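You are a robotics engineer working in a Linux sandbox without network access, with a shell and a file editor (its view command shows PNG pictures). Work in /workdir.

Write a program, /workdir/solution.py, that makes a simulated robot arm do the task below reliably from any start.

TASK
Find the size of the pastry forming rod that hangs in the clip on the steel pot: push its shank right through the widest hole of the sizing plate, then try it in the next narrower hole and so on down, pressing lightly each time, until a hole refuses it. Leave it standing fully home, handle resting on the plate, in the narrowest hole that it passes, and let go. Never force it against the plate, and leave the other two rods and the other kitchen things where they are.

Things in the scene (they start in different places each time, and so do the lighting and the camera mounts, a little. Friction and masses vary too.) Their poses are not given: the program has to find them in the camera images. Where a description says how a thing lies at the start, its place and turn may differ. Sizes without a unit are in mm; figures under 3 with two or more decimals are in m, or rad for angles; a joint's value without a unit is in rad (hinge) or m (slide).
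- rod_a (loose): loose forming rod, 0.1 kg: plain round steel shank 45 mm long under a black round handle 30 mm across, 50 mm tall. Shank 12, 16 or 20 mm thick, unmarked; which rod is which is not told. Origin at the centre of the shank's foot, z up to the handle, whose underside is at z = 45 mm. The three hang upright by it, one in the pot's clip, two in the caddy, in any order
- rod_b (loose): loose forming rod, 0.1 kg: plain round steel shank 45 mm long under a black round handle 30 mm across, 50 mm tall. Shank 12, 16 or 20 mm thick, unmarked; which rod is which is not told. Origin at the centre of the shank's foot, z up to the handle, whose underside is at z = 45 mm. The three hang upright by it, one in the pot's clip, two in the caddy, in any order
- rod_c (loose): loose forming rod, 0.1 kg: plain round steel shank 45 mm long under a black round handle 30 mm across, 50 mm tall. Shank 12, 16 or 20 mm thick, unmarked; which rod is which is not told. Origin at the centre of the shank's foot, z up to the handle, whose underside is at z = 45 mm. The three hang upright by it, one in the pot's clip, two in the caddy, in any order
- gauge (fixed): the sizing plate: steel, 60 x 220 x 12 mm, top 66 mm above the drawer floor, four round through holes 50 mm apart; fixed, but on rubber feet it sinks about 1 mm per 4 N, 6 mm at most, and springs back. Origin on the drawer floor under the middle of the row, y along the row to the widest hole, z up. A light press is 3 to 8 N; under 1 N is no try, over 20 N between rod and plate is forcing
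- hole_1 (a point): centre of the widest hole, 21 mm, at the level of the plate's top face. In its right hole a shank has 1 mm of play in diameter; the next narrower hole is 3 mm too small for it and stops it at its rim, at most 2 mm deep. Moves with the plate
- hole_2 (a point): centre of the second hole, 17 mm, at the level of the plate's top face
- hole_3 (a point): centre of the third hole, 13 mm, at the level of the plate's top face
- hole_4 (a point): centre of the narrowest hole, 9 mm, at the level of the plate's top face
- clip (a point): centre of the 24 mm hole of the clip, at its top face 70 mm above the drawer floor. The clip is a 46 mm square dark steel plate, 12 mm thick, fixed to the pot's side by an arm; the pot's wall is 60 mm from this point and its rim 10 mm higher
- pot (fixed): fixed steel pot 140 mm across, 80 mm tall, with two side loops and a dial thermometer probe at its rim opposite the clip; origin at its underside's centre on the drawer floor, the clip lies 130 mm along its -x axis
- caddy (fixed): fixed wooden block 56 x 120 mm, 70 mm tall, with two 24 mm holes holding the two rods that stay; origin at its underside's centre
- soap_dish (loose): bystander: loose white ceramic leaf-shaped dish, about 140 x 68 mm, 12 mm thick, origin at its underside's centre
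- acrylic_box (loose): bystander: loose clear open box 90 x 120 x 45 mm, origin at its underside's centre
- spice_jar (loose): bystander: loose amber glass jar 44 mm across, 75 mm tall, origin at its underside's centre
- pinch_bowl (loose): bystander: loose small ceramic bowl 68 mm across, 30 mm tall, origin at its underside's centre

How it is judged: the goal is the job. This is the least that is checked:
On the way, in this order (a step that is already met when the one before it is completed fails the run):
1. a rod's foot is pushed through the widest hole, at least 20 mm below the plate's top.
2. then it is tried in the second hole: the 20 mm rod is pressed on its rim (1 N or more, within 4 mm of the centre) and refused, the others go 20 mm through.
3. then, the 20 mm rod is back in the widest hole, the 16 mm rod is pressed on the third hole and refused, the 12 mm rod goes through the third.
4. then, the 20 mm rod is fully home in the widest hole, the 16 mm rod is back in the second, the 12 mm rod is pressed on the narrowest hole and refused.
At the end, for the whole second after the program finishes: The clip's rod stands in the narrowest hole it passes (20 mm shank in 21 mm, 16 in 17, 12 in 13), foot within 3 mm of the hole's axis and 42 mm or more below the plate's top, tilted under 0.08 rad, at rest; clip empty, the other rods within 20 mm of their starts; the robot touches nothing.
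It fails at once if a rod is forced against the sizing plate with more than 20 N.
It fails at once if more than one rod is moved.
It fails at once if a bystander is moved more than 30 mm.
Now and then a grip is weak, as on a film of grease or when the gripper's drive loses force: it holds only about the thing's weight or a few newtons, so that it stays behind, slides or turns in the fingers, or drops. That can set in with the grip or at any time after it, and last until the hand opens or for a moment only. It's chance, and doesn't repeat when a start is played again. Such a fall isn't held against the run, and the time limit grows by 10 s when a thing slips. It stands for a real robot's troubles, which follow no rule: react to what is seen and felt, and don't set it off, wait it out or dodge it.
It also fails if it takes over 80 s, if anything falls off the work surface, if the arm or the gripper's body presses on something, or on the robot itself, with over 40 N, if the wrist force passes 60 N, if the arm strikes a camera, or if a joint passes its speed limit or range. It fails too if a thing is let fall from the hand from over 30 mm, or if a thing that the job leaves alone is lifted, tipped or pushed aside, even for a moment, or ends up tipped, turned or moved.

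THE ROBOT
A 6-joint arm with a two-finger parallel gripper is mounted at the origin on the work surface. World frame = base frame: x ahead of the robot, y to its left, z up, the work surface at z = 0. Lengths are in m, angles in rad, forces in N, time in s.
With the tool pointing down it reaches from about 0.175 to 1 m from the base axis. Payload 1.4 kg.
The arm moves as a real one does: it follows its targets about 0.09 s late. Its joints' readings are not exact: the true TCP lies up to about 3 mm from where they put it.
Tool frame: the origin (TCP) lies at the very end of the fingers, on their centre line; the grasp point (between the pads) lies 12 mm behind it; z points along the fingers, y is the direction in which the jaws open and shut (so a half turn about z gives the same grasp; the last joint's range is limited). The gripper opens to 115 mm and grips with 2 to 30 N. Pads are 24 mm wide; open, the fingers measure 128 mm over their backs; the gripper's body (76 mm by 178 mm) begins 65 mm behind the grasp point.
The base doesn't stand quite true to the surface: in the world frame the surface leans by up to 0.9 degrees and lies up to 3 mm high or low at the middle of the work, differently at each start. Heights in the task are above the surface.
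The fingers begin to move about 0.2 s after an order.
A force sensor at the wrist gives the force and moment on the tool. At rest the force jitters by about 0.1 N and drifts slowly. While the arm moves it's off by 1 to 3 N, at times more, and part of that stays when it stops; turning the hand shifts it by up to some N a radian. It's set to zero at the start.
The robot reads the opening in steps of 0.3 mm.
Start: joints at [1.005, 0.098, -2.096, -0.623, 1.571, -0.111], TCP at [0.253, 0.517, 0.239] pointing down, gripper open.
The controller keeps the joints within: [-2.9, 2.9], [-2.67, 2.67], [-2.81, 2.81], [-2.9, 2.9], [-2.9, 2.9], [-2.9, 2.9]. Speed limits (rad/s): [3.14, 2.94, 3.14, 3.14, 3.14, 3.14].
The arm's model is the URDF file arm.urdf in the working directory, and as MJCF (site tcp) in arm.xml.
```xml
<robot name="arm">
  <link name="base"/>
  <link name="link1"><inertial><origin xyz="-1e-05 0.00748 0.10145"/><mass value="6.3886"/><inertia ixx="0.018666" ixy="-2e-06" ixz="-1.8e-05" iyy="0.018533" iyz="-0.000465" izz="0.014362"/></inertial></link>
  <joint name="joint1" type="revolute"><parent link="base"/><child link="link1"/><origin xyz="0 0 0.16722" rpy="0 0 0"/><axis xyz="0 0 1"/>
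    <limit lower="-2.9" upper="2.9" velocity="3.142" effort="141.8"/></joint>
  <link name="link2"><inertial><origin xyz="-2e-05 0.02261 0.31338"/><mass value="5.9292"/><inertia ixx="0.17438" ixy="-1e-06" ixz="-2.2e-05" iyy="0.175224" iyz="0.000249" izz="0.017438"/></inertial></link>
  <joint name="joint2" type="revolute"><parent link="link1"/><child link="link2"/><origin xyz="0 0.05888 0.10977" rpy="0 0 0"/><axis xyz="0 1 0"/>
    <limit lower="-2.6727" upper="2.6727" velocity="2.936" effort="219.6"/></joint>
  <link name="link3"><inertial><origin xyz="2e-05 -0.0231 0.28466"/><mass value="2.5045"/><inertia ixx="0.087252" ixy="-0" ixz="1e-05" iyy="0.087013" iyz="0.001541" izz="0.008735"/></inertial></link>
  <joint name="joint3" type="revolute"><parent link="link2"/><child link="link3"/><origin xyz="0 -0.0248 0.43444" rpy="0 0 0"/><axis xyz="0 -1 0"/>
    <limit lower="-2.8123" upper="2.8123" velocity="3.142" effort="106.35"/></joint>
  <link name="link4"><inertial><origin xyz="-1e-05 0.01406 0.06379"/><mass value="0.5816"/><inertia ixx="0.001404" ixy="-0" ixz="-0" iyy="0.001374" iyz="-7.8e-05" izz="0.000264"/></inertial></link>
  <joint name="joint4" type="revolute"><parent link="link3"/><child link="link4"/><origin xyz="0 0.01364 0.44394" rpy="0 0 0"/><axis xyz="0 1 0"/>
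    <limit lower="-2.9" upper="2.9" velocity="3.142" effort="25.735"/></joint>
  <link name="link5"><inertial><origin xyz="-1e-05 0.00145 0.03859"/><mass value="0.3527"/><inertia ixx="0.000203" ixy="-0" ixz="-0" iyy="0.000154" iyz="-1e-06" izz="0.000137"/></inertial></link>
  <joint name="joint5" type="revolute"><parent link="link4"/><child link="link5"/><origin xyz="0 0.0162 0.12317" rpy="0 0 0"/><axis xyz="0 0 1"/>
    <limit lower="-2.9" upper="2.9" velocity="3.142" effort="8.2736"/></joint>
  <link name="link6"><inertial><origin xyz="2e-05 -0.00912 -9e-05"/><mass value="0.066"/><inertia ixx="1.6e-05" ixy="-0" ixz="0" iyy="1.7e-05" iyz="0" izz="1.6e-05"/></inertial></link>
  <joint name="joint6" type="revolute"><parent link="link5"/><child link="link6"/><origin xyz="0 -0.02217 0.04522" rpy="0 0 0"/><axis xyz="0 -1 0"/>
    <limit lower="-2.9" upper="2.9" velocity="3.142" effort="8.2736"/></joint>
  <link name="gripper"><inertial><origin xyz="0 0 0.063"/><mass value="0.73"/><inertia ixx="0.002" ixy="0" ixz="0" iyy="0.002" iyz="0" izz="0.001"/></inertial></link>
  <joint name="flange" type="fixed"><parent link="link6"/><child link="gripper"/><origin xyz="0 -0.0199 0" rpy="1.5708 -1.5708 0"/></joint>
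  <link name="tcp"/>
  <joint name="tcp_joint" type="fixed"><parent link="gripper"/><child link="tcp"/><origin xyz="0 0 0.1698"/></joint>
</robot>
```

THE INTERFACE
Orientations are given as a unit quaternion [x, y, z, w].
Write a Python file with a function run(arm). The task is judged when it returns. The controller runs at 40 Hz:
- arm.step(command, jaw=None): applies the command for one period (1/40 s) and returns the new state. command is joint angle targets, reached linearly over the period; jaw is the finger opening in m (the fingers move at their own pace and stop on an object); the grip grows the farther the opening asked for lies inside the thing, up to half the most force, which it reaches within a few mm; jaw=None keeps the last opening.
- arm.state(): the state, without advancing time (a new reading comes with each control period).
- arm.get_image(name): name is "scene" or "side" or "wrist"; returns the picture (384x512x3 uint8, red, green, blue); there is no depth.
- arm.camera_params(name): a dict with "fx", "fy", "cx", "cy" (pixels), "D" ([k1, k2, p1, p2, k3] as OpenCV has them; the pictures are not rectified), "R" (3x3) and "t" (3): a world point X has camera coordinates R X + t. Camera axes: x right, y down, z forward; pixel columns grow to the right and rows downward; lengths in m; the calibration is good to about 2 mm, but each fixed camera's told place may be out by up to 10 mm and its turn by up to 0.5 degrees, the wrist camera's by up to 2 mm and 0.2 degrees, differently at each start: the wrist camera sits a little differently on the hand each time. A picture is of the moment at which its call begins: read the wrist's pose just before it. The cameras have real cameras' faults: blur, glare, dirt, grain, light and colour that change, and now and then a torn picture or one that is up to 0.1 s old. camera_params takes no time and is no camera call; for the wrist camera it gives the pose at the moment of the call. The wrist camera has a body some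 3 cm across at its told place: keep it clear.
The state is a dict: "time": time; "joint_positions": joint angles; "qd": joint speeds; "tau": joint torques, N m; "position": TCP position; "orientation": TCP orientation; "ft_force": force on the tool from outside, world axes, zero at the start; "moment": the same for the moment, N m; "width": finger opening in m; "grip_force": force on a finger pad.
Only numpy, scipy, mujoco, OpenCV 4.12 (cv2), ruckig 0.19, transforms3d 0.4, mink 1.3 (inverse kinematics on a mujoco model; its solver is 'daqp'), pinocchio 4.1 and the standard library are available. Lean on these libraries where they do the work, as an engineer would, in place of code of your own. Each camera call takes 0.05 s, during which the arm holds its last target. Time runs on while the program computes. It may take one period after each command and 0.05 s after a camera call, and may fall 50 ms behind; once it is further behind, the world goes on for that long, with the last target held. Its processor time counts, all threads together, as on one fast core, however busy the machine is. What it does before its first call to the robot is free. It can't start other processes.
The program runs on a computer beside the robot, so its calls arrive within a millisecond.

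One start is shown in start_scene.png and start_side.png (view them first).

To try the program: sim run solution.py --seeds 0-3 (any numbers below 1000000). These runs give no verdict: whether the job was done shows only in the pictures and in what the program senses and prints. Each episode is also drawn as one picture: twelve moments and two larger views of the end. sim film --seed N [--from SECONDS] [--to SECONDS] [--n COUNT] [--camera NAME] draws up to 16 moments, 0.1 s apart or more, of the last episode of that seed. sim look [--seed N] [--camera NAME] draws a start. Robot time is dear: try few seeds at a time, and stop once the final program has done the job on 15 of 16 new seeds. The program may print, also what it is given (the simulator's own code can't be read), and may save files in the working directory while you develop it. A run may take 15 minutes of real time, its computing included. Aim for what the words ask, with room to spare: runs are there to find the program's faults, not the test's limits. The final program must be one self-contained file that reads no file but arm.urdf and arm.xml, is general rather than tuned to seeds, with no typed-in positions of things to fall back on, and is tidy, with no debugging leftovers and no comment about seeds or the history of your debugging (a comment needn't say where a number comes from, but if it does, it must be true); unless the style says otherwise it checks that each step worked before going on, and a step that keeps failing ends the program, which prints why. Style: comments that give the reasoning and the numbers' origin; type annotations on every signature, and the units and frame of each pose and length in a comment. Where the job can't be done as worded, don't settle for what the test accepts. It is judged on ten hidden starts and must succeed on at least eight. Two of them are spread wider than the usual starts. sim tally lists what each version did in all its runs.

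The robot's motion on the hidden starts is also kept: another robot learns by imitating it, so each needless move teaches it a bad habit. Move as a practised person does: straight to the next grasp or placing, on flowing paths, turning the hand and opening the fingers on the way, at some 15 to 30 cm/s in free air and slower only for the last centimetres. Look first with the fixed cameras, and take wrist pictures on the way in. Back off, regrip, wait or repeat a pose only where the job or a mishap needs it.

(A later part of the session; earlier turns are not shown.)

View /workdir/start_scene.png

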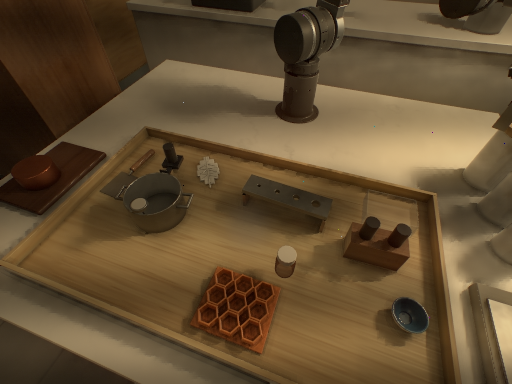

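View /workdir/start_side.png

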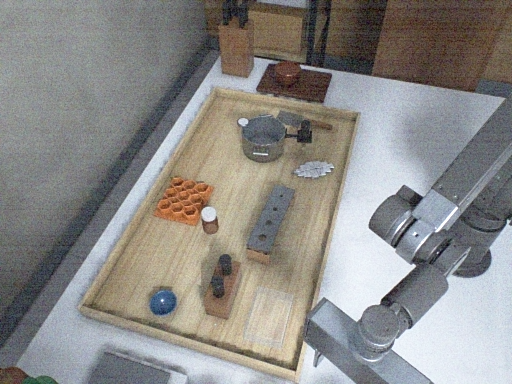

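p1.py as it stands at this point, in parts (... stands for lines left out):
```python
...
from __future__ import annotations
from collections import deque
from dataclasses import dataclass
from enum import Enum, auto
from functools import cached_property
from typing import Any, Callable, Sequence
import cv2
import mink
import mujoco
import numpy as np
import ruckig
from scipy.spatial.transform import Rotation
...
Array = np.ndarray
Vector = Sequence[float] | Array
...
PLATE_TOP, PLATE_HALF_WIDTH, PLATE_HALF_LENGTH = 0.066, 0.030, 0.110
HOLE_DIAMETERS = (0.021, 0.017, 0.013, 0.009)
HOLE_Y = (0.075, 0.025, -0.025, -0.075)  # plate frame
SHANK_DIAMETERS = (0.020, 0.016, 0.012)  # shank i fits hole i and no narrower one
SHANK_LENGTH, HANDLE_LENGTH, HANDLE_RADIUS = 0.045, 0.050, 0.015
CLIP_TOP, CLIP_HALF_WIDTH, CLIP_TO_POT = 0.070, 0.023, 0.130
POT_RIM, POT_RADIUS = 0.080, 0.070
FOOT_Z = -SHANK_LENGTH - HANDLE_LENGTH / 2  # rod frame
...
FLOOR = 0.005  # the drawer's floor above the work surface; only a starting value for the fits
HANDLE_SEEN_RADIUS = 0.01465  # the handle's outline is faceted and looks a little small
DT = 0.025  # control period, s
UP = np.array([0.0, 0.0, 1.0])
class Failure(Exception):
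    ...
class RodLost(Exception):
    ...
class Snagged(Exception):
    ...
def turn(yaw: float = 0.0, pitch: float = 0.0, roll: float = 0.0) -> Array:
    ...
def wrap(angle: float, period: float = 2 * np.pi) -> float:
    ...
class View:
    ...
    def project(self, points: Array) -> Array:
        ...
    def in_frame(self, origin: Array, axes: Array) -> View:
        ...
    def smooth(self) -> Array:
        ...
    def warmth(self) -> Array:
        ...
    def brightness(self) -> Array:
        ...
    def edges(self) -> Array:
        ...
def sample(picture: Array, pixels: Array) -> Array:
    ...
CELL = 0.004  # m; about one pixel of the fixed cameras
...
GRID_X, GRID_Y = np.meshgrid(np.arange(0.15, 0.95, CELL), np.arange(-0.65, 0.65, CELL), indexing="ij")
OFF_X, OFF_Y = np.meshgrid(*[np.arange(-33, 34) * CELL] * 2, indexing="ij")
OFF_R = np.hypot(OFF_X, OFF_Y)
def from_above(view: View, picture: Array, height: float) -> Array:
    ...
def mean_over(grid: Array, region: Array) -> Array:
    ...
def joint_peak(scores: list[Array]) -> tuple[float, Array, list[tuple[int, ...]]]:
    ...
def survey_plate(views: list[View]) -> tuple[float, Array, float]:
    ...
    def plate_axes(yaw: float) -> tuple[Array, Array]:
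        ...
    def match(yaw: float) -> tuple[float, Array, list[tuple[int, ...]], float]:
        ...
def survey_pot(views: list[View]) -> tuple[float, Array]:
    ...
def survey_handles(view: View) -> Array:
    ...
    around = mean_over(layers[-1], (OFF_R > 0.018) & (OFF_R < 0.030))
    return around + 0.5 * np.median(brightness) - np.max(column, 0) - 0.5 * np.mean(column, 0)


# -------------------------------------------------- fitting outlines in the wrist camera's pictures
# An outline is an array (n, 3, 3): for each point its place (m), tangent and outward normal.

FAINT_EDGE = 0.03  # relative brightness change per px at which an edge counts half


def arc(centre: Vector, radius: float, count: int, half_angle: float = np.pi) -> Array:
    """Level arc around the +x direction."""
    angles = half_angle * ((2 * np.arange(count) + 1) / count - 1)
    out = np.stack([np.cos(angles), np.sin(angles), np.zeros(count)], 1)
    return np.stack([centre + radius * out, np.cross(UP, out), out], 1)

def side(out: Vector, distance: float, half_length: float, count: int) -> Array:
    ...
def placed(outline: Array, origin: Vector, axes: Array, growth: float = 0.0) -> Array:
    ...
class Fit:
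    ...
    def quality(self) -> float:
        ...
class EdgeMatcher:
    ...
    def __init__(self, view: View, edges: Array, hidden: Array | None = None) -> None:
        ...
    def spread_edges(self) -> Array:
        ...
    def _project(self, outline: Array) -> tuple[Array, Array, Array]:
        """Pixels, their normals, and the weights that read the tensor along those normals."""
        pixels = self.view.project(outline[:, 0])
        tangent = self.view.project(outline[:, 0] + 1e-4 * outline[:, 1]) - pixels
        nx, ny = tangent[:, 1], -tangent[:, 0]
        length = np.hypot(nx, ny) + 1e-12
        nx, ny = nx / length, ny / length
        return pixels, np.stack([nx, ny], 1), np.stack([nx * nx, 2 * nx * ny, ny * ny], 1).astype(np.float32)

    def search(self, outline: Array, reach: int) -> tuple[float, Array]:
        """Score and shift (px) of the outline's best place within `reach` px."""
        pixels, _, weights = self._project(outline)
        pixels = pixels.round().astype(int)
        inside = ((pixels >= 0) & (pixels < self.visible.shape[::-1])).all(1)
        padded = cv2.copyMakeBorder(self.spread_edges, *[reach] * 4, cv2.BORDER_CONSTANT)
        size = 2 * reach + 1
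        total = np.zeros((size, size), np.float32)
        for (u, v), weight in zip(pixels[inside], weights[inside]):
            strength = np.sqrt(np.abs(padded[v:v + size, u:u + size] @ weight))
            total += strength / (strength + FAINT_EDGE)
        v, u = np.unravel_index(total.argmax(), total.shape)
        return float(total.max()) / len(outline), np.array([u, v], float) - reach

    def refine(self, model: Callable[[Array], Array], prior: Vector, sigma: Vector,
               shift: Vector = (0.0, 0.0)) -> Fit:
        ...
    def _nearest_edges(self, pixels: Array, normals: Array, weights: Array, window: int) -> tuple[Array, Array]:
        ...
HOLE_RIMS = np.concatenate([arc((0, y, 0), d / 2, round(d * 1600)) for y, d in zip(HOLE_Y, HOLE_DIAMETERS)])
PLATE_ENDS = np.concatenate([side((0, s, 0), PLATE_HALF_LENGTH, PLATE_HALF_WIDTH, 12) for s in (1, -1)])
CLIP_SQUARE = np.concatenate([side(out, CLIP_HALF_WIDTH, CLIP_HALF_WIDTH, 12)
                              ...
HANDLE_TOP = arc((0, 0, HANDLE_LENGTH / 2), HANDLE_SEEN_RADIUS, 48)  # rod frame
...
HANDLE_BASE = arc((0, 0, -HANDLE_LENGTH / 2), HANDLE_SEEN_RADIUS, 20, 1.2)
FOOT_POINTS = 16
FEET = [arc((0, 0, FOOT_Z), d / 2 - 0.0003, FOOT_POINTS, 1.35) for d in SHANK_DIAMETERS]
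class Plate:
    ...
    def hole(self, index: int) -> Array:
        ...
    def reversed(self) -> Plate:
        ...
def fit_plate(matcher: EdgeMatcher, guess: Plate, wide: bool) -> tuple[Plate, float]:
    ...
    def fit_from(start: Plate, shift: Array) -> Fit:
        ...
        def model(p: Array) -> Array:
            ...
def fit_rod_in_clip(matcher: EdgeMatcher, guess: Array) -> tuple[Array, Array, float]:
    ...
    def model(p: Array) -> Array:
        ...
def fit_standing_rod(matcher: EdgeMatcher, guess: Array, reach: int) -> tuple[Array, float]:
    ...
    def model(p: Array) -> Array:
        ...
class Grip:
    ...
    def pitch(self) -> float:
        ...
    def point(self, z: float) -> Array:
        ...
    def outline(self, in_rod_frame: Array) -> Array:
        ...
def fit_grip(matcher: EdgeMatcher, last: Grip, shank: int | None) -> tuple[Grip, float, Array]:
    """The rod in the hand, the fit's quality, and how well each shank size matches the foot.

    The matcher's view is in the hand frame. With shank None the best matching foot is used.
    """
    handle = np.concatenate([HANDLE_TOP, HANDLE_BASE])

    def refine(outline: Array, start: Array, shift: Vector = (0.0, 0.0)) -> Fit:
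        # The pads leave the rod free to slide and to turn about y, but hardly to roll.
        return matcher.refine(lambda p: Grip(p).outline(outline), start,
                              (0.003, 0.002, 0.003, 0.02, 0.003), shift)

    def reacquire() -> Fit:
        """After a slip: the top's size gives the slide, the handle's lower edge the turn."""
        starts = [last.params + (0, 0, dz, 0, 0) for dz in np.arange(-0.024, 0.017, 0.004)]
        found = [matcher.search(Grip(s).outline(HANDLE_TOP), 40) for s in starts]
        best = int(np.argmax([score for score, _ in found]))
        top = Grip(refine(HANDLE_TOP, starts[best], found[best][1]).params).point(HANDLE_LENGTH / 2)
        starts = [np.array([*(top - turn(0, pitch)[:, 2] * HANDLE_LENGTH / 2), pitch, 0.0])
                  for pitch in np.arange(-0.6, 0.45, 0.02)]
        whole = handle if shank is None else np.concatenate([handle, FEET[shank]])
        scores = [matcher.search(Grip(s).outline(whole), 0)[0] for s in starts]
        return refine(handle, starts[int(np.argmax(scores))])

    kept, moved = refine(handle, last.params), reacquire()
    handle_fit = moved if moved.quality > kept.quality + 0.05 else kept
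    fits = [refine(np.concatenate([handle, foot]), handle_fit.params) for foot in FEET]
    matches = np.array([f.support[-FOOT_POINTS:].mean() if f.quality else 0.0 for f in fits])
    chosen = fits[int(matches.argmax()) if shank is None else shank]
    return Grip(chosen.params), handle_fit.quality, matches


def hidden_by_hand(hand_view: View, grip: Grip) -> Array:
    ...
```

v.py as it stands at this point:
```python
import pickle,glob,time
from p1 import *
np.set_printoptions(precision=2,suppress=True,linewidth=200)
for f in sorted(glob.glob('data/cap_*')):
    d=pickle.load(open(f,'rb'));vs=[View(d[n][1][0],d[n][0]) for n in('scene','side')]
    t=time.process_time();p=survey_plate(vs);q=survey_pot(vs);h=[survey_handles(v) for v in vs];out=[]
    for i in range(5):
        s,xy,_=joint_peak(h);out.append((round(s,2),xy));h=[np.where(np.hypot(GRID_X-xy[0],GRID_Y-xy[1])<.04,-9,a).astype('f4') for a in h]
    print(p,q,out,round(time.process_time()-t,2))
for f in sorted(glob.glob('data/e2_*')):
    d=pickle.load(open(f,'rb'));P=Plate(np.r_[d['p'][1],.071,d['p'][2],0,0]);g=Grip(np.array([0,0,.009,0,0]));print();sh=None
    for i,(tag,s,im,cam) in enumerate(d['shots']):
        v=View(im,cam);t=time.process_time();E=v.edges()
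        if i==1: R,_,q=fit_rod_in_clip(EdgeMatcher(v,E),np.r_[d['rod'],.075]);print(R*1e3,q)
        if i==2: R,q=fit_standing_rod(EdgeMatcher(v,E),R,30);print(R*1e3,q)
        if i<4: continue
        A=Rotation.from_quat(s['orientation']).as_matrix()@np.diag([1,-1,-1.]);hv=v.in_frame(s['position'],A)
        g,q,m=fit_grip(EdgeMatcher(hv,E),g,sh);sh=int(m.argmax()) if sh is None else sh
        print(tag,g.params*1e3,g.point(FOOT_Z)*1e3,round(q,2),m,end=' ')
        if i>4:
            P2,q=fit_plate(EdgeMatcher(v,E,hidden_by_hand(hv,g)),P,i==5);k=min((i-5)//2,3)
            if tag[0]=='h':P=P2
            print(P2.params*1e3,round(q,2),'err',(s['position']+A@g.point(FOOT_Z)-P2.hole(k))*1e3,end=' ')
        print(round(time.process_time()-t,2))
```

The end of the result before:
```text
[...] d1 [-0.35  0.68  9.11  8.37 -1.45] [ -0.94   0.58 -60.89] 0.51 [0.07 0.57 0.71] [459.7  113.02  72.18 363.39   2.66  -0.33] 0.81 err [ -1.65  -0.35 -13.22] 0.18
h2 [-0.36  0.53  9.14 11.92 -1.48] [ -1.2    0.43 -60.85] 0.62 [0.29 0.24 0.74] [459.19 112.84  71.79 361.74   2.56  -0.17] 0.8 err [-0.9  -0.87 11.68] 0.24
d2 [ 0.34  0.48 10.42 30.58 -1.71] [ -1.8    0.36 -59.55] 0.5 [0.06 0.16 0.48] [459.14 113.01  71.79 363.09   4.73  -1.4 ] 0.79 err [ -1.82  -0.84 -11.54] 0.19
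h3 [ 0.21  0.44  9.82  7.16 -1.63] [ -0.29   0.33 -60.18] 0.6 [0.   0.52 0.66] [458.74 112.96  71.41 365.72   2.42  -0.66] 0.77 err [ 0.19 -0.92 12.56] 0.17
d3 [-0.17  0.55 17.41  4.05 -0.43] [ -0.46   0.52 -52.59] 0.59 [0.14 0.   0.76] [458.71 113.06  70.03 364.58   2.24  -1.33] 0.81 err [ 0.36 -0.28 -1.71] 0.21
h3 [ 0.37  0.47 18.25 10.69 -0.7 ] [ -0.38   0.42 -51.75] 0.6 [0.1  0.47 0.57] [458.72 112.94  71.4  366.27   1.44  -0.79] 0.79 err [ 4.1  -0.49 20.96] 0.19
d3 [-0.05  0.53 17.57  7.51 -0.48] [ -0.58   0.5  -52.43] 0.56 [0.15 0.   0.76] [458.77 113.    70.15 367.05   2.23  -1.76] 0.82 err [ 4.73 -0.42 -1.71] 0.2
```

```bash
cd /workdir; python3 - <<'E'
s=open('p1.py').read()
a=s.index("    def reacquire() -> Fit:"); b=s.index("    fits = [refine(np.concatenate([handle, foot])")
s=s[:a]+'''    handle_fit = refine(handle, last.params)
    if handle_fit.quality < SURE_FIT:
        # It may have slipped: try all the slides and turns that leave it between the pads.
        sparse = (handle if shank is None else np.concatenate([handle, FEET[shank]]))[::2]
        moves = np.stack(np.meshgrid(np.arange(-0.004, 0.0041, 0.001), 0, np.arange(-0.020, 0.032, 0.002)), -1)
        starts, outlines = [], []
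        for pitch in np.arange(-0.6, 0.45, 0.035):
            axes = turn(0, pitch)
            middles = moves.reshape(-1, 3) @ axes.T + (last.params[0], last.params[1], GRASP_POINT)
            middles -= axes[:, 2] * GRASP_POINT
            starts += [(*middle, pitch, 0.0) for middle in middles]
            outlines.append(placed(sparse, np.zeros(3), axes) + middles[:, None, None] * [[1], [0], [0]])
        best = np.argsort(matcher.scores(np.concatenate(outlines)))[-4:]
        moved = max((refine(handle, starts[i]) for i in best), key=lambda f: f.quality)
        if moved.quality > handle_fit.quality + 0.08:
            handle_fit = moved
'''+s[b:]
s=s.replace('''def refine(outline: Array, start: Array, shift: Vector = (0.0, 0.0)) -> Fit:''','''def refine(outline: Array, start: Vector) -> Fit:''').replace('''outline(outline), start,
                              (0.003, 0.002, 0.003, 0.02, 0.003), shift)''','''outline(outline), start, (0.003, 0.002, 0.003, 0.02, 0.003))''')
a=s.index('        pixels = self.view.project(outline[:, 0])'); b=s.index('    def search(')
s=s[:a]+'''        pixels = self.view.project(outline[..., 0, :])
        tangent = self.view.project(outline[..., 0, :] + 1e-4 * outline[..., 1, :]) - pixels
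        length = np.linalg.norm(tangent, axis=-1) + 1e-12
        nx, ny = tangent[..., 1] / length, -tangent[..., 0] / length
        return pixels, np.stack([nx, ny], -1), np.stack([nx * nx, 2 * nx * ny, ny * ny], -1).astype(np.float32)

    def scores(self, outlines: Array) -> Array:
        """How well each of a stack of outlines lies on edges, 0..1."""
        pixels, _, weights = self._project(outlines)
        strength = np.sqrt(np.abs((sample(self.spread_edges, pixels) * weights).sum(-1)))
        return (strength / (strength + FAINT_EDGE)).mean(1)

'''+s[b:]
s=s.replace("edge counts half\n","edge counts half\nSURE_FIT, FAIR_FIT = 0.55, 0.38  # quality: right fits mostly reach 0.6 to 0.8, wrong ones about 0.3\n")
s=s.replace("FOOT_Z = ","GRASP_POINT = 0.012  # hand frame z of the middle of the pads\nFOOT_Z = ")
open('p1.py','w').write(s)
E
python3 v.py | tail -29 | cut -c1-110
```

```text
d3 [-0.52 -1.6   9.54 17.53  1.99] [ -1.75  -1.46 -60.45] 0.71 [0.31 0.68 0.22] [ 476.71  131.62   74.53 -374.

[ 534.21 -150.61   76.24] 0.7256073355674744
[ 534.84 -150.09   77.64] 0.8010171055793762
lift [ 0.4  -0.98 11.46 20.69 -1.82] [ -1.05  -1.11 -58.52] 0.62 [0.02 0.   0.9 ] 0.04
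h0 [-0.15 -0.92 10.62 13.47 -2.37] [ -1.09  -1.09 -59.38] 0.68 [0.18 0.15 0.71] [ 548.91  172.9    72.55 -331.
d0 [-0.08 -0.83 10.66 13.85 -1.62] [ -1.05  -0.94 -59.33] 0.61 [0.28 0.   0.68] [ 548.78  173.18   72.16 -332.
h1 [ 0.06 -0.93 10.95 17.78 -2.82] [ -1.18  -1.13 -59.04] 0.65 [0.25 0.15 0.78] [ 548.72  173.13   72.51 -326.
d1 [-0.2  -0.9  10.7  22.5  -3.46] [ -1.78  -1.14 -59.28] 0.59 [0.16 0.32 0.47] [ 548.72  173.46   72.24 -325.
h2 [ 0.08 -0.9  10.85 12.43 -2.93] [ -0.79  -1.11 -59.14] 0.65 [0.22 0.14 0.8 ] [ 548.43  173.29   72.03 -327.
d2 [ 0.28 -0.87 18.88 25.9  -1.28] [ -1.53  -0.96 -51.1 ] 0.65 [0.18 0.37 0.49] [ 548.55  173.52   70.8  -326.
h3 [ 0.41 -0.91 19.06 18.97 -1.76] [ -0.91  -1.04 -50.93] 0.66 [0.12 0.19 0.54] [ 548.18  173.36   71.54 -326.
d3 [ 0.5  -0.89 19.11 25.77 -1.96] [ -1.31  -1.03 -50.87] 0.66 [0.23 0.15 0.43] [ 548.37  173.55   70.16 -327.
h3 [ 0.37 -0.93 19.01 19.13 -2.29] [ -0.97  -1.09 -50.98] 0.67 [0.05 0.28 0.58] [ 548.2   173.38   71.54 -325.
d3 [ 0.33 -0.89 18.89 23.69 -2.04] [ -1.33  -1.03 -51.09] 0.65 [0.17 0.1  0.61] [ 548.36  173.57   70.08 -326.

[ 551.31 -268.48   74.04] 0.6750815510749817
[ 551.83 -267.98   74.81] 0.7712146639823914
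lift [ 0.14  0.54  9.81 17.42 -0.7 ] [ -1.08   0.49 -60.17] 0.64 [0.19 0.16 0.86] 0.03
h0 [ 0.03  0.63  9.77 15.42 -2.45] [ -1.05   0.46 -60.23] 0.57 [0.28 0.04 0.84] [460.08 112.93  72.43 363.87  
d0 [-0.01  0.71  9.72 17.38 -3.11] [ -1.23   0.49 -60.27] 0.55 [0.73 0.42 0.88] [460.11 113.06  72.36 361.65  
h1 [-0.17  0.68  9.48 14.22 -3.51] [ -1.16   0.43 -60.51] 0.62 [0.18 0.06 0.82] [459.61 112.87  72.11 362.49  
d1 [-0.35  0.73  9.13  8.31 -3.68] [ -0.93   0.48 -60.87] 0.52 [0.07 0.63 0.76] [459.7  113.02  72.18 363.39  
h2 [-0.33  0.56  9.19 12.13 -2.94] [ -1.18   0.36 -60.81] 0.63 [0.24 0.24 0.74] [459.19 112.84  71.79 361.74  
d2 [ 0.35  0.46 10.44 31.29 -2.8 ] [ -1.84   0.27 -59.52] 0.52 [0.07 0.16 0.48] [459.14 113.01  71.79 363.11  
h3 [ 0.2   0.45  9.8   7.03 -2.37] [ -0.3    0.28 -60.2 ] 0.6 [0.   0.52 0.62] [458.74 112.97  71.41 365.73   
d3 [-0.07  0.53 17.56  5.2  -0.24] [ -0.44   0.52 -52.44] 0.63 [0.17 0.29 0.76] [458.72 113.06  70.03 364.63  
h3 [ 0.37  0.47 18.24 10.58 -0.62] [ -0.38   0.42 -51.75] 0.6 [0.1  0.47 0.57] [458.71 112.95  71.39 366.42   
d3 [-0.05  0.53 17.58  7.6  -0.45] [ -0.58   0.5  -52.42] 0.57 [0.15 0.   0.76] [458.77 113.    70.15 367.09
```

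```bash
cd /workdir; python3 - <<'E'
s=open('p1.py').read()
s=s.replace('''    def refine(outline: Array, start: Vector) -> Fit:''','''    def refine(outline: Array, start: Vector, shift: Vector = (0.0, 0.0)) -> Fit:''').replace('''outline(outline), start, (0.003, 0.002, 0.003, 0.02, 0.003))''','''outline(outline), start,
                              (0.003, 0.002, 0.003, 0.02, 0.003), shift)''').replace("refine(handle, last.params)\n","refine(handle, last.params, matcher.search(last.outline(handle), 9)[1])\n")
open('p1.py','w').write(s)
E
cat > p2.py <<'E'
# --------------------------------------------------------------------------------- motion

FREE_SPEED = 0.28  # m/s
TURN_SPEED = 1.2  # rad/s
ACCELERATION, JERK = 0.8, 4.0  # m/s2, m/s3; gentle, since the arm rings at about 2 Hz
# Measured: the TCP strays by about this times its acceleration (s2), so the command leads by it.
INERTIA_LEAD = np.array([0.001, 0.001, 0.004, 0.0, 0.0])
SENSOR_Z = 0.17  # hand frame z of the flange, to which the moments are referred, m
JAW_OPEN, JAW_SHUT = 0.058, 0.018  # m; 14 mm beside the handle, and far enough inside it for full force
EMPTY_WIDTH = 0.024  # m; fingers closer than this hold no handle
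SNAG_FORCE = 3.5  # N, sideways; the hand's own inertia shows as well under 1 N


class Stroke:
    """A straight jerk-limited change of the hand pose. Overlapping strokes add up to curves."""

    def __init__(self, change: Array, speed: float) -> None:
        length = max(np.linalg.norm(change[:3]), np.abs(change[3:]).max() * speed / TURN_SPEED, 1e-6)
        request = ruckig.InputParameter(1)
        request.current_position, request.target_position = [0.0], [length]
        request.max_velocity, request.max_acceleration, request.max_jerk = [speed], [ACCELERATION], [JERK]
        self.profile = ruckig.Trajectory(1)
        ruckig.Ruckig(1).calculate(request, self.profile)
        self.direction = change / length
        self.time = self.covered = 0.0

    @property
    def remaining(self) -> float:
        return self.profile.duration - self.time

    def advance(self, seconds: float) -> tuple[Array, Array]:
        """The change of pose over this time, and the acceleration at its end."""
        self.time = min(self.time + seconds, self.profile.duration)
        (covered,), _, (acceleration,) = self.profile.at_time(self.time)
        step, self.covered = covered - self.covered, covered
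        return self.direction * step, self.direction * acceleration


class Robot:
    """The arm, steered in hand poses; it watches the held rod in every period."""

    def __init__(self, arm: Any) -> None:
        self.model = mujoco.MjModel.from_xml_path("arm.xml")
        self.kinematics = mink.Configuration(self.model)
        self.task = mink.FrameTask("tcp", "site", position_cost=1.0, orientation_cost=0.3)
        self.limits = [mink.ConfigurationLimit(self.model, min_distance_from_limits=0.03)]
        self.arm = arm
        self.state = arm.state()
        self.history = deque([self.state], maxlen=5)
        self.kinematics.update(self.state["joint_positions"])
        origin, axes = self.hand()
        self.pose = np.array([*origin, np.arctan2(axes[1, 0], axes[0, 0]), 0.0])  # as ordered now
        self.goal = self.pose.copy()  # where the running strokes end
        self.strokes: list[Stroke] = []
        self.jaw: float | None = None
        self.holding = False
        self.free_moment: Array | None = None  # set while the rod should touch nothing, N m

    def hand(self) -> tuple[Array, Array]:
        """The measured hand frame: origin (world, m) and axes as columns."""
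        return self.state["position"], Rotation.from_quat(self.state["orientation"]).as_matrix() * (1, -1, -1)

    def solve(self, kinematics: mink.Configuration, pose: Array, rounds: int = 2) -> float:
        """Moves a configuration towards a hand pose; returns the error left (m and rad)."""
        axes = mink.SO3.from_matrix(turn(*pose[3:]) * (1, -1, -1))
        self.task.set_target(mink.SE3.from_rotation_and_translation(axes, pose[:3]))
        for _ in range(rounds):
            velocity = mink.solve_ik(kinematics, [self.task], DT, "daqp", damping=1e-6, limits=self.limits)
            kinematics.integrate_inplace(velocity, DT)
        return float(np.linalg.norm(self.task.compute_error(kinematics)))

    def _command(self, rate: float) -> None:
        lead = np.zeros(5)
        for stroke in self.strokes:
            step, acceleration = stroke.advance(DT * rate)
            self.pose += step
            lead += INERTIA_LEAD * acceleration * rate
        self.strokes = [s for s in self.strokes if s.remaining > 1e-9]
        if self.solve(self.kinematics, self.pose + lead) > 0.02:
            raise Failure("the arm cannot reach the pose it needs")
        self.state = self.arm.step(self.kinematics.q, self.jaw)
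        self.history.append(self.state)

    def tick(self) -> None:
        """One control period."""
        self._command(1.0)
        if self.holding and self.state["width"] < EMPTY_WIDTH:
            self.holding, self.free_moment = False, None
            self.brake(10)
            raise RodLost
        if self.free_moment is not None:
            moment = self.state["moment"] - self.free_moment
            if np.linalg.norm(moment[:2]) > SNAG_FORCE * (SENSOR_Z - FOOT_Z):
                self.free_moment = None
                self.brake(2)
                raise Snagged

    def brake(self, periods: int) -> None:
        """Brings the running strokes to a stop on their path."""
        for rate in np.linspace(1, 0, periods + 1)[1:]:
            self._command(rate)
        self.strokes, self.goal = [], self.pose.copy()

    def move_to(self, pose: Array, speed: float = FREE_SPEED) -> None:
        """Starts a stroke that, with those still running, ends at a hand pose."""
        self.strokes.append(Stroke(pose - self.goal, speed))
        self.goal = np.array(pose)

    def move_by(self, change: Vector, speed: float = FREE_SPEED) -> None:
        """Starts a stroke that shifts the goal, world, m."""
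        self.move_to(self.goal + (*change, 0, 0), speed)

    def nudge(self, change: Vector) -> None:
        """Shifts the ordered pose at once, by a period's worth of motion, world, m."""
        self.pose[:3] += change
        self.goal[:3] += change

    def finish(self, early: float = 0.0) -> None:
        """Runs until the strokes have `early` s left; a stroke started then rounds the corner."""
        while any(s.remaining > early for s in self.strokes):
            self.tick()

    def wait_until(self, done: Callable[[], bool], seconds: float) -> bool:
        """Runs until a condition holds, or the time is up; says which."""
        for _ in range(round(seconds / DT)):
            if done():
                return True
            self.tick()
        return done()

    def drift(self) -> Array:
        """The TCP's motion over the last 0.1 s, the most a picture can be late; world, m."""
        return self.history[-1]["position"] - self.history[0]["position"]

    def wrench(self) -> Array:
        """Force (N) and moment (N m), world axes, averaged over the last 0.1 s."""
        return np.mean([np.r_[s["ft_force"], s["moment"]] for s in self.history], 0)

    def look(self, camera: str) -> View:
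        """A picture in the world frame; `state` is of the same moment."""
        self.state = self.arm.state()
        params = self.arm.camera_params(camera)
        return View(self.arm.get_image(camera), params)


# -------------------------------------------------------------------------------- the job

GRIP_HEIGHT = 0.016  # m of handle left below the fingertips, so that they stay off the plate
LOOK_HEIGHT = HANDLE_LENGTH + 0.035  # m, TCP above a handle's base while looking for it
CARRY_GAP, HOP_GAP, HOVER_GAP = 0.030, 0.018, 0.011  # m under the foot
THROUGH_DEPTH = 0.028  # m; the 12 mm plate and well past the 20 mm that count as through
TOUCH_FORCE, LIGHT_PRESS, PRESS_FORCE = 1.3, 3.0, 5.0  # N; a light press is 3 to 8
# Plate and arm yield 1 mm per 3 N and the arm lags 0.09 s: this speed overshoots by about 3 N.
TOUCH_SPEED = 0.013  # m/s
PRESS_GAIN, YIELD_GAIN = 0.0025, 0.0009  # m/s per N, down and sideways; the arm is stiffer sideways
# Further tries at a hole that looks wide enough, world x, y, m. The chamfers catch about 2 mm.
SEARCH_OFFSETS = ((0, 0), (0, 0), (0.002, 0), (-0.002, 0), (0, 0.002), (0, -0.002))
SLIP_SLIDE, SLIP_TURN = 0.003, 0.06  # m, rad; smaller changes of the grip may be the fit's noise
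MAX_MISHAPS = 6


class Push(Enum):
    """How a push into a hole ended."""
    IN = auto()  # as deep as was asked
    PRESSED = auto()  # stopped by the rim, under a light press
    SLID = auto()  # stopped by the rim, but the grip gave way under less than a light press


class Job:
    """The task's steps, and what is known of the things. Places are in the world frame, m."""

    def __init__(self, robot: Robot) -> None:
        self.robot = robot
        self.passed = -1  # the narrowest hole passed so far
        self.refused = False  # whether the next one has refused the rod
        self.grip = Grip(np.zeros(5))
        self.slipped = False  # whether the rod has moved in the fingers since they closed
        self.shank_matches = np.zeros(len(SHANK_DIAMETERS))  # summed over the pictures
        self.plate_seen = False  # by the wrist camera
        self.mishaps = 0
        self.survey()

    def run(self) -> None:
        """Works down the row until a hole refuses the rod, then leaves it in the last one passed."""
        self.fetch_from_clip()
        while True:
            try:
                self.lift_clear()
                if self.refused:
                    self.enter(self.passed, home=True)
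                    self.let_go()
                    return
                self.try_next_hole()
            except Snagged:
                self.note_mishap("the rod caught on something")
            except RodLost:
                self.note_mishap("the rod slipped out of the fingers")
                self.recover()

    def note_mishap(self, what: str) -> None:
        print(f"{self.robot.state['time']:.1f} s: {what}")
        self.mishaps += 1
        if self.mishaps > MAX_MISHAPS:
            raise Failure(f"too many mishaps; the last: {what}")

    # ---- seeing

    def survey(self) -> None:
        """Finds the plate and the clip's rod with the fixed cameras."""
        for _ in range(3):
            self.first_views = views = [self.robot.look(name) for name in ("scene", "side")]
            plate_score, centre, yaw = survey_plate(views)
            pot_score, pot = survey_pot(views)
            handles = [survey_handles(view) for view in views]
            ring = abs(np.hypot(GRID_X - pot[0], GRID_Y - pot[1]) - CLIP_TO_POT) < 0.025
            rod_score, rod, _ = joint_peak([np.where(ring, h, h.min()) for h in handles])
            if plate_score > 0.35 and pot_score > 0.2 and rod_score > 0.8:  # under half the usual
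                break
        else:
            raise Failure("the fixed cameras do not show the plate, the pot and its rod")
        self.plate = Plate(np.array([*centre, FLOOR + PLATE_TOP, yaw, 0.0, 0.0]))
        self.clip = np.array([*rod, FLOOR + CLIP_TOP])
        self.socket = self.clip  # top of the hole that the rod is in, or was last in
        self.other_handles = (np.mean(handles, 0) > 0.5 * rod_score / 2.4) & (
            np.hypot(GRID_X - rod[0], GRID_Y - rod[1]) > 0.07)
        # One yaw serves the whole job: jaws along the row, so that the camera sees the
        # neighbouring holes beside the fingers, and the camera on the side away from the base.
        outwards = np.arctan2(centre[1], centre[0])
        self.yaw = outwards + wrap(yaw - outwards, np.pi)

    @property
    def shank(self) -> int:
        """Index of the shank size that the pictures suggest; only the holes decide."""
        return int(self.shank_matches.argmax())

    def looks_too_thick(self, hole: int) -> bool:
        """Whether the pictures clearly show a shank that cannot pass a hole."""
        thick, thin = self.shank_matches[:hole], self.shank_matches[hole:]
        return hole > max(self.passed, 0) and thick.max() > 1.15 * thin.max(initial=0.0)

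    def see_grip(self, judge_shank: bool = False) -> tuple[EdgeMatcher, float]:
        """Measures the rod in the hand; returns the picture's surroundings and the slide up, m."""
        for _ in range(4):
            view = self.robot.look("wrist")
            edges, hand_view = view.edges(), view.in_frame(*self.robot.hand())
            grip, quality, matches = fit_grip(EdgeMatcher(hand_view, edges), self.grip,
                                              self.shank if self.shank_matches.any() else None)
            if quality >= FAIR_FIT:
                break
            self.robot.tick()
        else:
            grip, matches = self.grip, 0 * matches  # the guarded push does not rely on the picture
        slide = float(grip.params[2] - self.grip.params[2])
        if abs(slide) > SLIP_SLIDE or abs(grip.pitch - self.grip.pitch) > SLIP_TURN:
            self.slipped = True
        self.grip = grip
        if judge_shank:
            self.shank_matches += matches * (np.arange(len(matches)) >= self.passed)
        return EdgeMatcher(view, edges, hidden_by_hand(hand_view, grip)), slide

    def see_rod_and_plate(self) -> None:
        """Measures the held rod and the plate in one picture."""
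        for attempt in range(4):
            matcher, _ = self.see_grip(judge_shank=self.passed < 1)
            wide = not self.plate_seen or attempt > 0
            plate, quality = fit_plate(matcher, self.plate, wide)
            if quality >= FAIR_FIT:
                self.plate, self.plate_seen = plate, True
                return
            self.robot.finish()
            self.robot.tick()
        if not self.plate_seen:
            raise Failure("the wrist camera does not find the plate")

    def see_standing_rod(self, base: Array, reach: int) -> Array | None:
        """Centre of the handle's underside if a rod stands within `reach` px of `base`."""
        for _ in range(2):
            view = self.robot.look("wrist")
            found, quality = fit_standing_rod(EdgeMatcher(view, view.edges()), base, reach)
            if quality >= FAIR_FIT:
                return found
            self.robot.tick()
        return None

    # ---- geometry

    def foot(self) -> Array:
        """Where the held rod's foot is."""
        origin, axes = self.robot.hand()
        return origin + axes @ self.grip.point(FOOT_Z)

    def foot_at(self, pose: Array) -> Array:
        """Where the foot is with the hand at a pose."""
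        return pose[:3] + turn(*pose[3:]) @ self.grip.point(FOOT_Z)

    def pose_for_foot(self, place: Array) -> Array:
        """The hand pose that puts the foot at a place; it tilts if the rod has turned in the fingers."""
        pitch = self.robot.goal[4]
        if abs(pitch + self.grip.pitch) > SLIP_TURN:
            pitch = -self.grip.pitch
        return np.array([*(place - turn(self.yaw, pitch) @ self.grip.point(FOOT_Z)), self.yaw, pitch])

    def pose_over(self, base: Array, height: float) -> Array:
        """The hand pose with the fingertips either side of a standing rod, `height` m above `base`."""
        # The camera's mount makes the middle of the jaws appear off the hand's axis.
        off_centre = turn(self.yaw)[:, 1] * self.grip.params[1]
        return np.array([*(base + UP * height - off_centre), self.yaw, 0.0])

    def carry_height(self, start: Array, end: Array) -> float:
        """Height for the foot between two places: low, unless a handle stands in the way."""
        way = end[:2] - start[:2]
        handles = np.stack([GRID_X[self.other_handles], GRID_Y[self.other_handles]], 1) - start[:2]
        share = np.clip(handles @ way / (way @ way), 0, 1)
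        in_the_way = (np.linalg.norm(handles - share[:, None] * way, axis=1) < 0.040).any()
        return max(start[2], end[2]) + (HANDLE_LENGTH + 0.015 if in_the_way else CARRY_GAP)

    # ---- taking hold and letting go

    def fetch_from_clip(self) -> None:
        robot = self.robot
        robot.jaw = JAW_OPEN
        robot.move_to(self.pose_over(self.clip, LOOK_HEIGHT))
        robot.finish(early=0.1)
        for _ in range(4):
            view = robot.look("wrist")
            base, clip, quality = fit_rod_in_clip(EdgeMatcher(view, view.edges()), self.clip)
            if quality >= FAIR_FIT:
                break
            robot.finish()
            robot.tick()
        else:
            raise Failure("the wrist camera does not find the rod in the clip")
        self.clip = self.socket = clip
        self.grasp(base)

    def grasp(self, base: Array) -> None:
        """Takes the standing rod whose handle rests at `base`, from just above it or around it."""
        robot = self.robot
        for _ in range(3):
            target = self.pose_over(base, GRIP_HEIGHT)
            aside = target[:2] - robot.goal[:2]
            robot.move_by((*aside, 0))  # a stroke of its own, which is over before the descent is
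            if np.linalg.norm(aside) > 0.012:
                robot.finish(early=0.25)
            robot.move_to(target, 0.15)
            robot.finish()
            robot.wait_until(lambda: np.abs(robot.drift()).max() < 0.002, 0.3)
            seen = self.see_standing_rod(base, 30)
            if seen is not None:
                base = seen
                robot.move_to(self.pose_over(base, GRIP_HEIGHT))
                robot.finish(early=0.35)  # the fingers take that long to arrive
            robot.jaw = JAW_SHUT
            robot.wait_until(lambda: robot.state["width"] < 2 * HANDLE_RADIUS + 0.002, 1.2)
            robot.finish()
            robot.wait_until(lambda: robot.state["grip_force"] > 10, 0.2)
            robot.tick()
            if abs(robot.state["width"] - 2 * HANDLE_RADIUS) < 0.003:
                origin, axes = robot.hand()
                x, _, z = axes.T @ (base + UP * HANDLE_LENGTH / 2 - origin)
                self.grip = Grip(np.array([x, self.grip.params[1], z, 0.0, 0.0]))
                robot.holding, self.slipped = True, False
                return
            self.open_hand()
        raise Failure("the fingers keep missing the handle")

    def open_hand(self) -> None:
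        robot = self.robot
        robot.holding, robot.free_moment, robot.jaw = False, None, JAW_OPEN
        if not robot.wait_until(lambda: robot.state["width"] > 2 * HANDLE_RADIUS + 0.010, 1.5):
            raise Failure("the fingers do not open")

    def regrip(self) -> None:
        """Takes a fresh hold of the rod, which is home in its socket."""
        self.note_mishap("the rod moved in the fingers; taking a fresh hold")
        self.open_hand()
        self.grasp(self.socket)

    def let_go(self) -> None:
        """Leaves the rod in its hole, and checks from above that it stands there."""
        self.open_hand()
        self.robot.move_by(UP * (LOOK_HEIGHT - GRIP_HEIGHT))
        self.robot.finish()
        self.robot.wait_until(lambda: np.abs(self.robot.drift()).max() < 0.002, 0.4)
        seen = self.see_standing_rod(self.socket, 20)
        if seen is None or np.linalg.norm(seen - self.socket) > 0.005:
            raise Failure("the rod was let go but is not seen standing home in its hole")
        print(f"The shank is {SHANK_DIAMETERS[self.passed] * 1000:.0f} mm; "
              f"the rod stands in the {HOLE_DIAMETERS[self.passed] * 1000:.0f} mm hole.")

    # ---- trying the holes

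    def lift_clear(self) -> None:
        """Raises the foot out of its socket, and checks that the rod came along."""
        robot = self.robot
        for _ in range(MAX_MISHAPS):
            start = self.foot_at(robot.goal)
            over_socket = np.linalg.norm((start - self.socket)[:2]) < 0.005
            height = self.socket[2] + HOP_GAP
            if self.socket is self.clip:
                height = self.carry_height(self.clip, self.plate.hole(0))
            robot.move_by(UP * max(height - start[2], 0.0), 0.18)
            robot.wait_until(lambda: self.foot()[2] > height - 0.012, 2.0)
            _, slide = self.see_grip(judge_shank=self.socket is self.clip)
            if slide > -SLIP_SLIDE:
                return
            if over_socket and (self.socket is self.clip or self.in_socket):
                # It is sliding out: safer to put it straight back than to carry it.
                robot.finish()
                robot.move_to(self.pose_for_foot(np.array([*start[:2], self.foot_at(robot.goal)[2]])))
                robot.finish()
                if self.push(self.socket, home=True) is Push.IN:
                    self.regrip()
        raise Failure("the rod keeps sliding when it is lifted")

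    def line_up(self, hole: int, offset: Vector) -> None:
        """Brings the foot just above a hole, plus an offset (world x, y, m)."""
        robot = self.robot

        def above(gap: float) -> Array:
            return self.pose_for_foot(self.plate.hole(hole) + (*offset, gap))

        robot.free_moment = robot.wrench()[3:]
        target = above(self.foot_at(robot.goal)[2] - self.plate.hole(hole)[2])
        robot.move_to(target)
        if self.plate_seen:
            robot.finish(early=0.3)
        else:
            robot.finish(early=0.15)
            self.see_rod_and_plate()
        for _ in range(3):
            robot.move_to(above(HOVER_GAP), 0.12)
            robot.finish()
            robot.wait_until(lambda: (np.abs(robot.drift()) < (0.0005, 0.0005, 0.0015)).all(), 0.4)
            self.see_rod_and_plate()
            error = above(HOVER_GAP) - robot.goal
            if np.linalg.norm(error[:3]) < 0.003 and abs(error[4]) < 0.01:
                break
        robot.free_moment = None
        robot.move_to(above(HOVER_GAP) * (1, 1, 0, 1, 1) + robot.goal * (0, 0, 1, 0, 0))  # runs on during the push

    def contact_force(self, rest: Array) -> Array:
        """Force on the foot (world, N), given the sensor's reading without contact.

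        The sideways part comes from the moment, which is far less noisy than the force.
        """
        state = self.robot.state
        up, moment = state["ft_force"][2] - rest[2], state["moment"] - rest[3:]
        lever = self.robot.hand()[1] @ (self.grip.point(FOOT_Z) - UP * SENSOR_Z)
        return np.array([(moment[1] + lever[0] * up) / lever[2], (lever[1] * up - moment[0]) / lever[2], up])

    def push(self, top: Array, home: bool) -> Push:
        """Lowers the rod into the hole whose rim is at `top`, yielding sideways, never over a light press."""
        robot = self.robot
        rest, speed = robot.wrench(), 0.0
        touch_depth: float | None = None
        pressed_periods = 0
        for _ in range(round(8.0 / DT)):
            force = self.contact_force(rest)
            depth, ordered = top[2] - self.foot()[2], top[2] - self.foot_at(robot.pose)[2]
            touching = force[2] > TOUCH_FORCE
            if depth < -0.004 and np.linalg.norm(force) < 0.7:  # follow the sensor's drift
                rest += 0.2 * (np.r_[robot.state["ft_force"], robot.state["moment"]] - rest)

            if home:
                seated = touching and depth > SHANK_LENGTH - 0.004
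                fingers_low = robot.pose[2] < top[2] + 0.003 + 0.012 * abs(np.sin(robot.pose[4]))
                if seated or fingers_low or ordered > SHANK_LENGTH + 0.005:
                    return Push.IN
            elif depth > THROUGH_DEPTH - 0.002:
                return Push.IN
            pressed_periods = pressed_periods + 1 if force[2] > LIGHT_PRESS else 0
            if pressed_periods * DT >= 0.25 and force[2] > PRESS_FORCE - 1 and robot.drift()[2] > -0.0003:
                return Push.PRESSED
            touch_depth = (depth if touch_depth is None else touch_depth) if touching else None
            if touch_depth is not None and depth - touch_depth > 0.0035:
                # More give than the rubber feet have: the rod rubs in the hole or slides in the fingers.
                if self.see_grip()[1] > SLIP_SLIDE / 2:
                    self.slipped = True
                    return Push.PRESSED if pressed_periods * DT >= 0.25 else Push.SLID
                touch_depth = None

            if touching:
                speed = max(PRESS_GAIN * (PRESS_FORCE - force[2]), -0.03)
            else:  # slow where the rim or the handle can meet the plate
                end = SHANK_LENGTH - 0.004 if home else THROUGH_DEPTH
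                speed = min(np.interp(ordered, (-0.009, -0.003, 0.006, 0.013), (0.04, TOUCH_SPEED, TOUCH_SPEED, 0.06)),
                            np.sqrt(TOUCH_SPEED ** 2 + 2 * 0.2 * max(end - ordered, 0.0)), speed + 0.3 * DT)
            aside = np.sign(force[:2]) * np.clip(abs(force[:2]) - 0.2, 0, 6) * YIELD_GAIN * (depth > -0.003)
            robot.nudge(np.array([*aside, -speed]) * DT)
            robot.tick()
        raise Failure("a push into a hole neither went in nor came to a stop")

    def enter(self, hole: int, home: bool) -> Push:
        """Pushes the rod into a hole. A stop counts only if it cannot be a near miss."""
        for offset in SEARCH_OFFSETS:
            self.line_up(hole, offset)
            top, seat = self.plate.hole(hole), home or self.slipped
            result = self.push(top, seat)
            self.socket, self.in_socket = top, result is Push.IN
            if result is Push.IN or self.looks_too_thick(hole):
                return result
            self.lift_clear()
        if hole <= max(self.passed, 0):
            raise Failure(f"the rod does not enter the {HOLE_DIAMETERS[hole] * 1000:.0f} mm hole")
        return result

    def try_next_hole(self) -> None:
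        hole = self.passed + 1
        result = self.enter(hole, home=False)
        if result is Push.PRESSED:
            self.refused = True
            return
        if result is Push.IN:
            if hole == len(SHANK_DIAMETERS):
                raise Failure("the narrowest hole seemed to pass the rod, which no rod can")
            self.passed = hole
        else:  # no proper try: stand the rod in the last hole, to press again with a fresh hold
            self.lift_clear()
            self.enter(self.passed, home=True)
        if self.slipped and self.socket[2] - self.foot()[2] > SHANK_LENGTH - 0.010:
            self.regrip()

    def recover(self) -> None:
        robot = self.robot
        robot.jaw = JAW_OPEN
        robot.move_to(self.pose_over(self.socket, LOOK_HEIGHT))
        robot.finish()
        robot.wait_until(lambda: False, 0.2)
        seen = self.see_standing_rod(self.socket, 16)
        if seen is not None:
            self.grasp(seen)
            self.in_socket = True
            return
        robot.wait_until(lambda: False, 1.0)
        for n in ("scene", "side", "wrist"):
            robot.look(n)
        raise Failure("dropped")


def run(arm: Any) -> None:
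    """Does the job, or prints why it could not be done."""
    try:
        Job(Robot(arm)).run()
    except Failure as failure:
        print(f"Stopped: {failure}.")
E
cat > dbg.py <<'E'


# ---- development recorder
import pickle as _pk, time as _tm, traceback as _tb
_run=run
def run(arm):
    np.set_printoptions(precision=1,suppress=True,linewidth=200)
    L=dict(steps=[],shots=[],calls=[]);G=globals();now=[0]
    class A:
        def __getattr__(s,n): return getattr(arm,n)
        def step(s,q,j=None):
            st=arm.step(q,j);now[0]=st['time'];L['steps'].append((np.array(q),j,st));return st
        def get_image(s,n):
            st=arm.state();c=arm.camera_params(n);im=arm.get_image(n);L['shots'].append((n,st,c,im));return im
    def note(x): L['calls'].append((now[0],len(L['shots'])-1,x))
    def wrapf(name,fmt):
        if name not in G: return
        f=G[name]
        def g(*a,**k):
            r=f(*a,**k);note(name+' '+fmt(r,a));return r
        G[name]=g
    wrapf('fit_grip',lambda r,a:f"{r[0].params*1e3} foot {r[0].point(FOOT_Z)*1e3} q={r[1]:.2f} {(r[2]*100).round()}")
    wrapf('fit_plate',lambda r,a:f"{r[0].params*1e3} q={r[1]:.2f} wide={a[2]}")
    wrapf('fit_rod_in_clip',lambda r,a:f"{r[0]*1e3} d={(r[0]-a[1])*1e3} q={r[2]:.2f}")
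    wrapf('fit_standing_rod',lambda r,a:f"{r[0]*1e3} d={(r[0]-a[1])*1e3} q={r[1]:.2f}")
    wrapf('fit_lying_rod',lambda r,a:f"{r}")
    wrapf('survey_plate',lambda r,a:f"{r[0]:.2f} {r[1]*1e3} {r[2]:.2f}")
    P=Job.push
    def push(self,top,home,*a,**k):
        i=len(L['steps']);f0=self.robot.wrench();g0=self.robot.goal.copy()
        r=P(self,top,home,*a,**k);F=np.array([np.r_[s['ft_force'],s['moment']] for _,_,s in L['steps'][i:]] or [f0])-f0
        m=f"push home={home} {r.name} depth={(top[2]-self.foot()[2])*1e3:.1f} Fz={F[:,2].max():.1f} Fxy={np.linalg.norm(F[:,3:5],axis=1).max()/.24:.1f} yield={(self.robot.goal-g0)[:2]*1e3} dur={len(F)*DT:.1f} slip={self.slipped} votes={self.shank_matches}"
        note(m);print(f'{now[0]:.1f}',m);return r
    Job.push=push
    try: _run(A())
    except Exception: print(_tb.format_exc())
    qs={}
    for _,_,c in L['calls']:
        if ' q=' in c: qs.setdefault(c.split()[0],[]).append(float(c.split(' q=')[1][:4]))
    name='data/run_%d.pkl'%(_tm.time_ns()//1000%10**10);print(name,{k:(len(v),min(v)) for k,v in qs.items()})
    _pk.dump(L,open(name,'wb'))
E
cat > mk.sh <<'E'
cat p1.py p2.py > solution.py; cat solution.py dbg.py > dev.py
E
cat > show.py <<'E'
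import pickle,sys
L=pickle.load(open(sys.argv[1],'rb'))
for t,i,c in L['calls']: print(f'{t:.2f} #{i}',c)
E
sh mk.sh; sim run dev.py --seeds 0-3
```

```text
seed 0: ran (29.42 s, 0.44 s of it while the program computed)
  peaks (forces smoothed over 0.04 s; joint_speed as a share of its limit): {'wrist_N': 6.19, 'joint_speed': 0.22}
  printed:
    10.3 push home=False IN depth=26.4 Fz=0.9 Fxy=0.1 yield=[0. 0.] dur=1.6 slip=False votes=[1.1 2.3 0.6]
    13.1 push home=False PRESSED depth=4.3 Fz=5.9 Fxy=1.0 yield=[-0.1 -0. ] dur=1.2 slip=False votes=[1.7 3.1 0.6]
    15.3 push home=False PRESSED depth=4.6 Fz=5.9 Fxy=1.1 yield=[-0.2 -0. ] dur=1.2 slip=False votes=[2.2 3.9 0.6]
    17.6 push home=False PRESSED depth=4.3 Fz=5.6 Fxy=0.9 yield=[-0.1 -0. ] dur=1.2 slip=False votes=[2.8 4.7 0.6]
    20.2 push home=False IN depth=26.2 Fz=0.5 Fxy=1.1 yield=[0. 0.] dur=1.6 slip=False votes=[3.4 5.4 0.6]
    23.1 push home=False PRESSED depth=4.0 Fz=5.9 Fxy=1.0 yield=[-0.1 -0. ] dur=1.2 slip=False votes=[3.4 5.4 0.6]
    26.9 push home=True IN depth=48.6 Fz=2.6 Fxy=1.7 yield=[-0.5  0. ] dur=2.5 slip=False votes=[3.4 5.4 0.6]
    The shank is 16 mm; the rod stands in the 17 mm hole.
    data/run_7176063622.pkl {'fit_rod_in_clip': (1, 0.66), 'fit_standing_rod': (2, 0.83), 'fit_grip': (15, 0.65), 'fit_plate': (8, 0.47)}
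seed 1: ran (25.93 s, 0.51 s of it while the program computed)
  peaks (forces smoothed over 0.04 s; joint_speed as a share of its limit): {'wrist_N': 6.79, 'joint_speed': 0.21}
  printed:
    10.7 push home=False IN depth=26.7 Fz=1.1 Fxy=0.1 yield=[0. 0.] dur=1.6 slip=False votes=[0.6 0.3 2.5]
    13.9 push home=False IN depth=26.4 Fz=1.0 Fxy=0.1 yield=[0. 0.] dur=1.6 slip=False votes=[0.9 0.5 3.3]
    17.0 push home=False IN depth=26.6 Fz=0.8 Fxy=1.2 yield=[-0.2  0. ] dur=1.6 slip=False votes=[0.9 0.5 3.3]
    19.6 push home=False PRESSED depth=2.0 Fz=6.0 Fxy=0.8 yield=[-0.1  0. ] dur=1.1 slip=False votes=[0.9 0.5 3.3]
    23.4 push home=True IN depth=46.8 Fz=3.2 Fxy=2.4 yield=[-0.8 -0. ] dur=2.4 slip=False votes=[0.9 0.5 3.3]
    The shank is 12 mm; the rod stands in the 13 mm hole.
    data/run_7168698189.pkl {'fit_rod_in_clip': (1, 0.68), 'fit_standing_rod': (2, 0.71), 'fit_grip': (11, 0.55), 'fit_plate': (6, 0.76)}
seed 2: ran (25.66 s, 0.46 s of it while the program computed)
  peaks (forces smoothed over 0.04 s; joint_speed as a share of its limit): {'wrist_N': 6.44, 'joint_speed': 0.22}
  printed:
    10.3 push home=False IN depth=26.2 Fz=1.1 Fxy=0.1 yield=[0. 0.] dur=1.6 slip=False votes=[0.4 0.6 2. ]
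    13.5 push home=False IN depth=26.1 Fz=0.5 Fxy=0.1 yield=[0. 0.] dur=1.6 slip=False votes=[0.6 1.1 2.8]
    16.7 push home=False IN depth=27.1 Fz=2.0 Fxy=0.9 yield=[-0.1  0. ] dur=1.6 slip=False votes=[0.6 1.1 2.8]
    19.4 push home=False PRESSED depth=2.7 Fz=5.5 Fxy=1.0 yield=[-0.1  0.1] dur=1.1 slip=False votes=[0.6 1.1 2.8]
    23.1 push home=True IN depth=46.4 Fz=2.4 Fxy=1.8 yield=[-0.4  0.2] dur=2.4 slip=False votes=[0.6 1.1 2.8]
    The shank is 12 mm; the rod stands in the 13 mm hole.
    data/run_7170203768.pkl {'fit_rod_in_clip': (1, 0.6), 'fit_standing_rod': (2, 0.84), 'fit_grip': (11, 0.63), 'fit_plate': (6, 0.71)}
seed 3: ran (18.74 s, 0.44 s of it while the program computed)
  peaks (forces smoothed over 0.04 s; joint_speed as a share of its limit): {'wrist_N': 4.71, 'joint_speed': 0.2}
  printed:
    9.8 push home=False IN depth=26.3 Fz=1.0 Fxy=0.5 yield=[-0.  0.] dur=1.6 slip=False votes=[2.3 0.7 0.4]
    12.5 push home=False PRESSED depth=2.7 Fz=5.7 Fxy=1.1 yield=[-0.2  0. ] dur=1.1 slip=False votes=[3.2 0.7 0.5]
    16.2 push home=True IN depth=46.7 Fz=2.3 Fxy=0.4 yield=[-0.  0.] dur=2.4 slip=False votes=[4.  0.7 0.5]
    The shank is 20 mm; the rod stands in the 21 mm hole.
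    data/run_7153309125.pkl {'fit_rod_in_clip': (1, 0.63), 'fit_standing_rod': (2, 0.78), 'fit_grip': (7, 0.63), 'fit_plate': (4, 0.76)}
seed 0 drawn, picture: /workdir/pics/film_20_0.png
seed 1 drawn, picture: /workdir/pics/film_20_1.png
seed 2 drawn, picture: /workdir/pics/film_20_2.png
seed 3 drawn, picture: /workdir/pics/film_20_3.png
4 run
```

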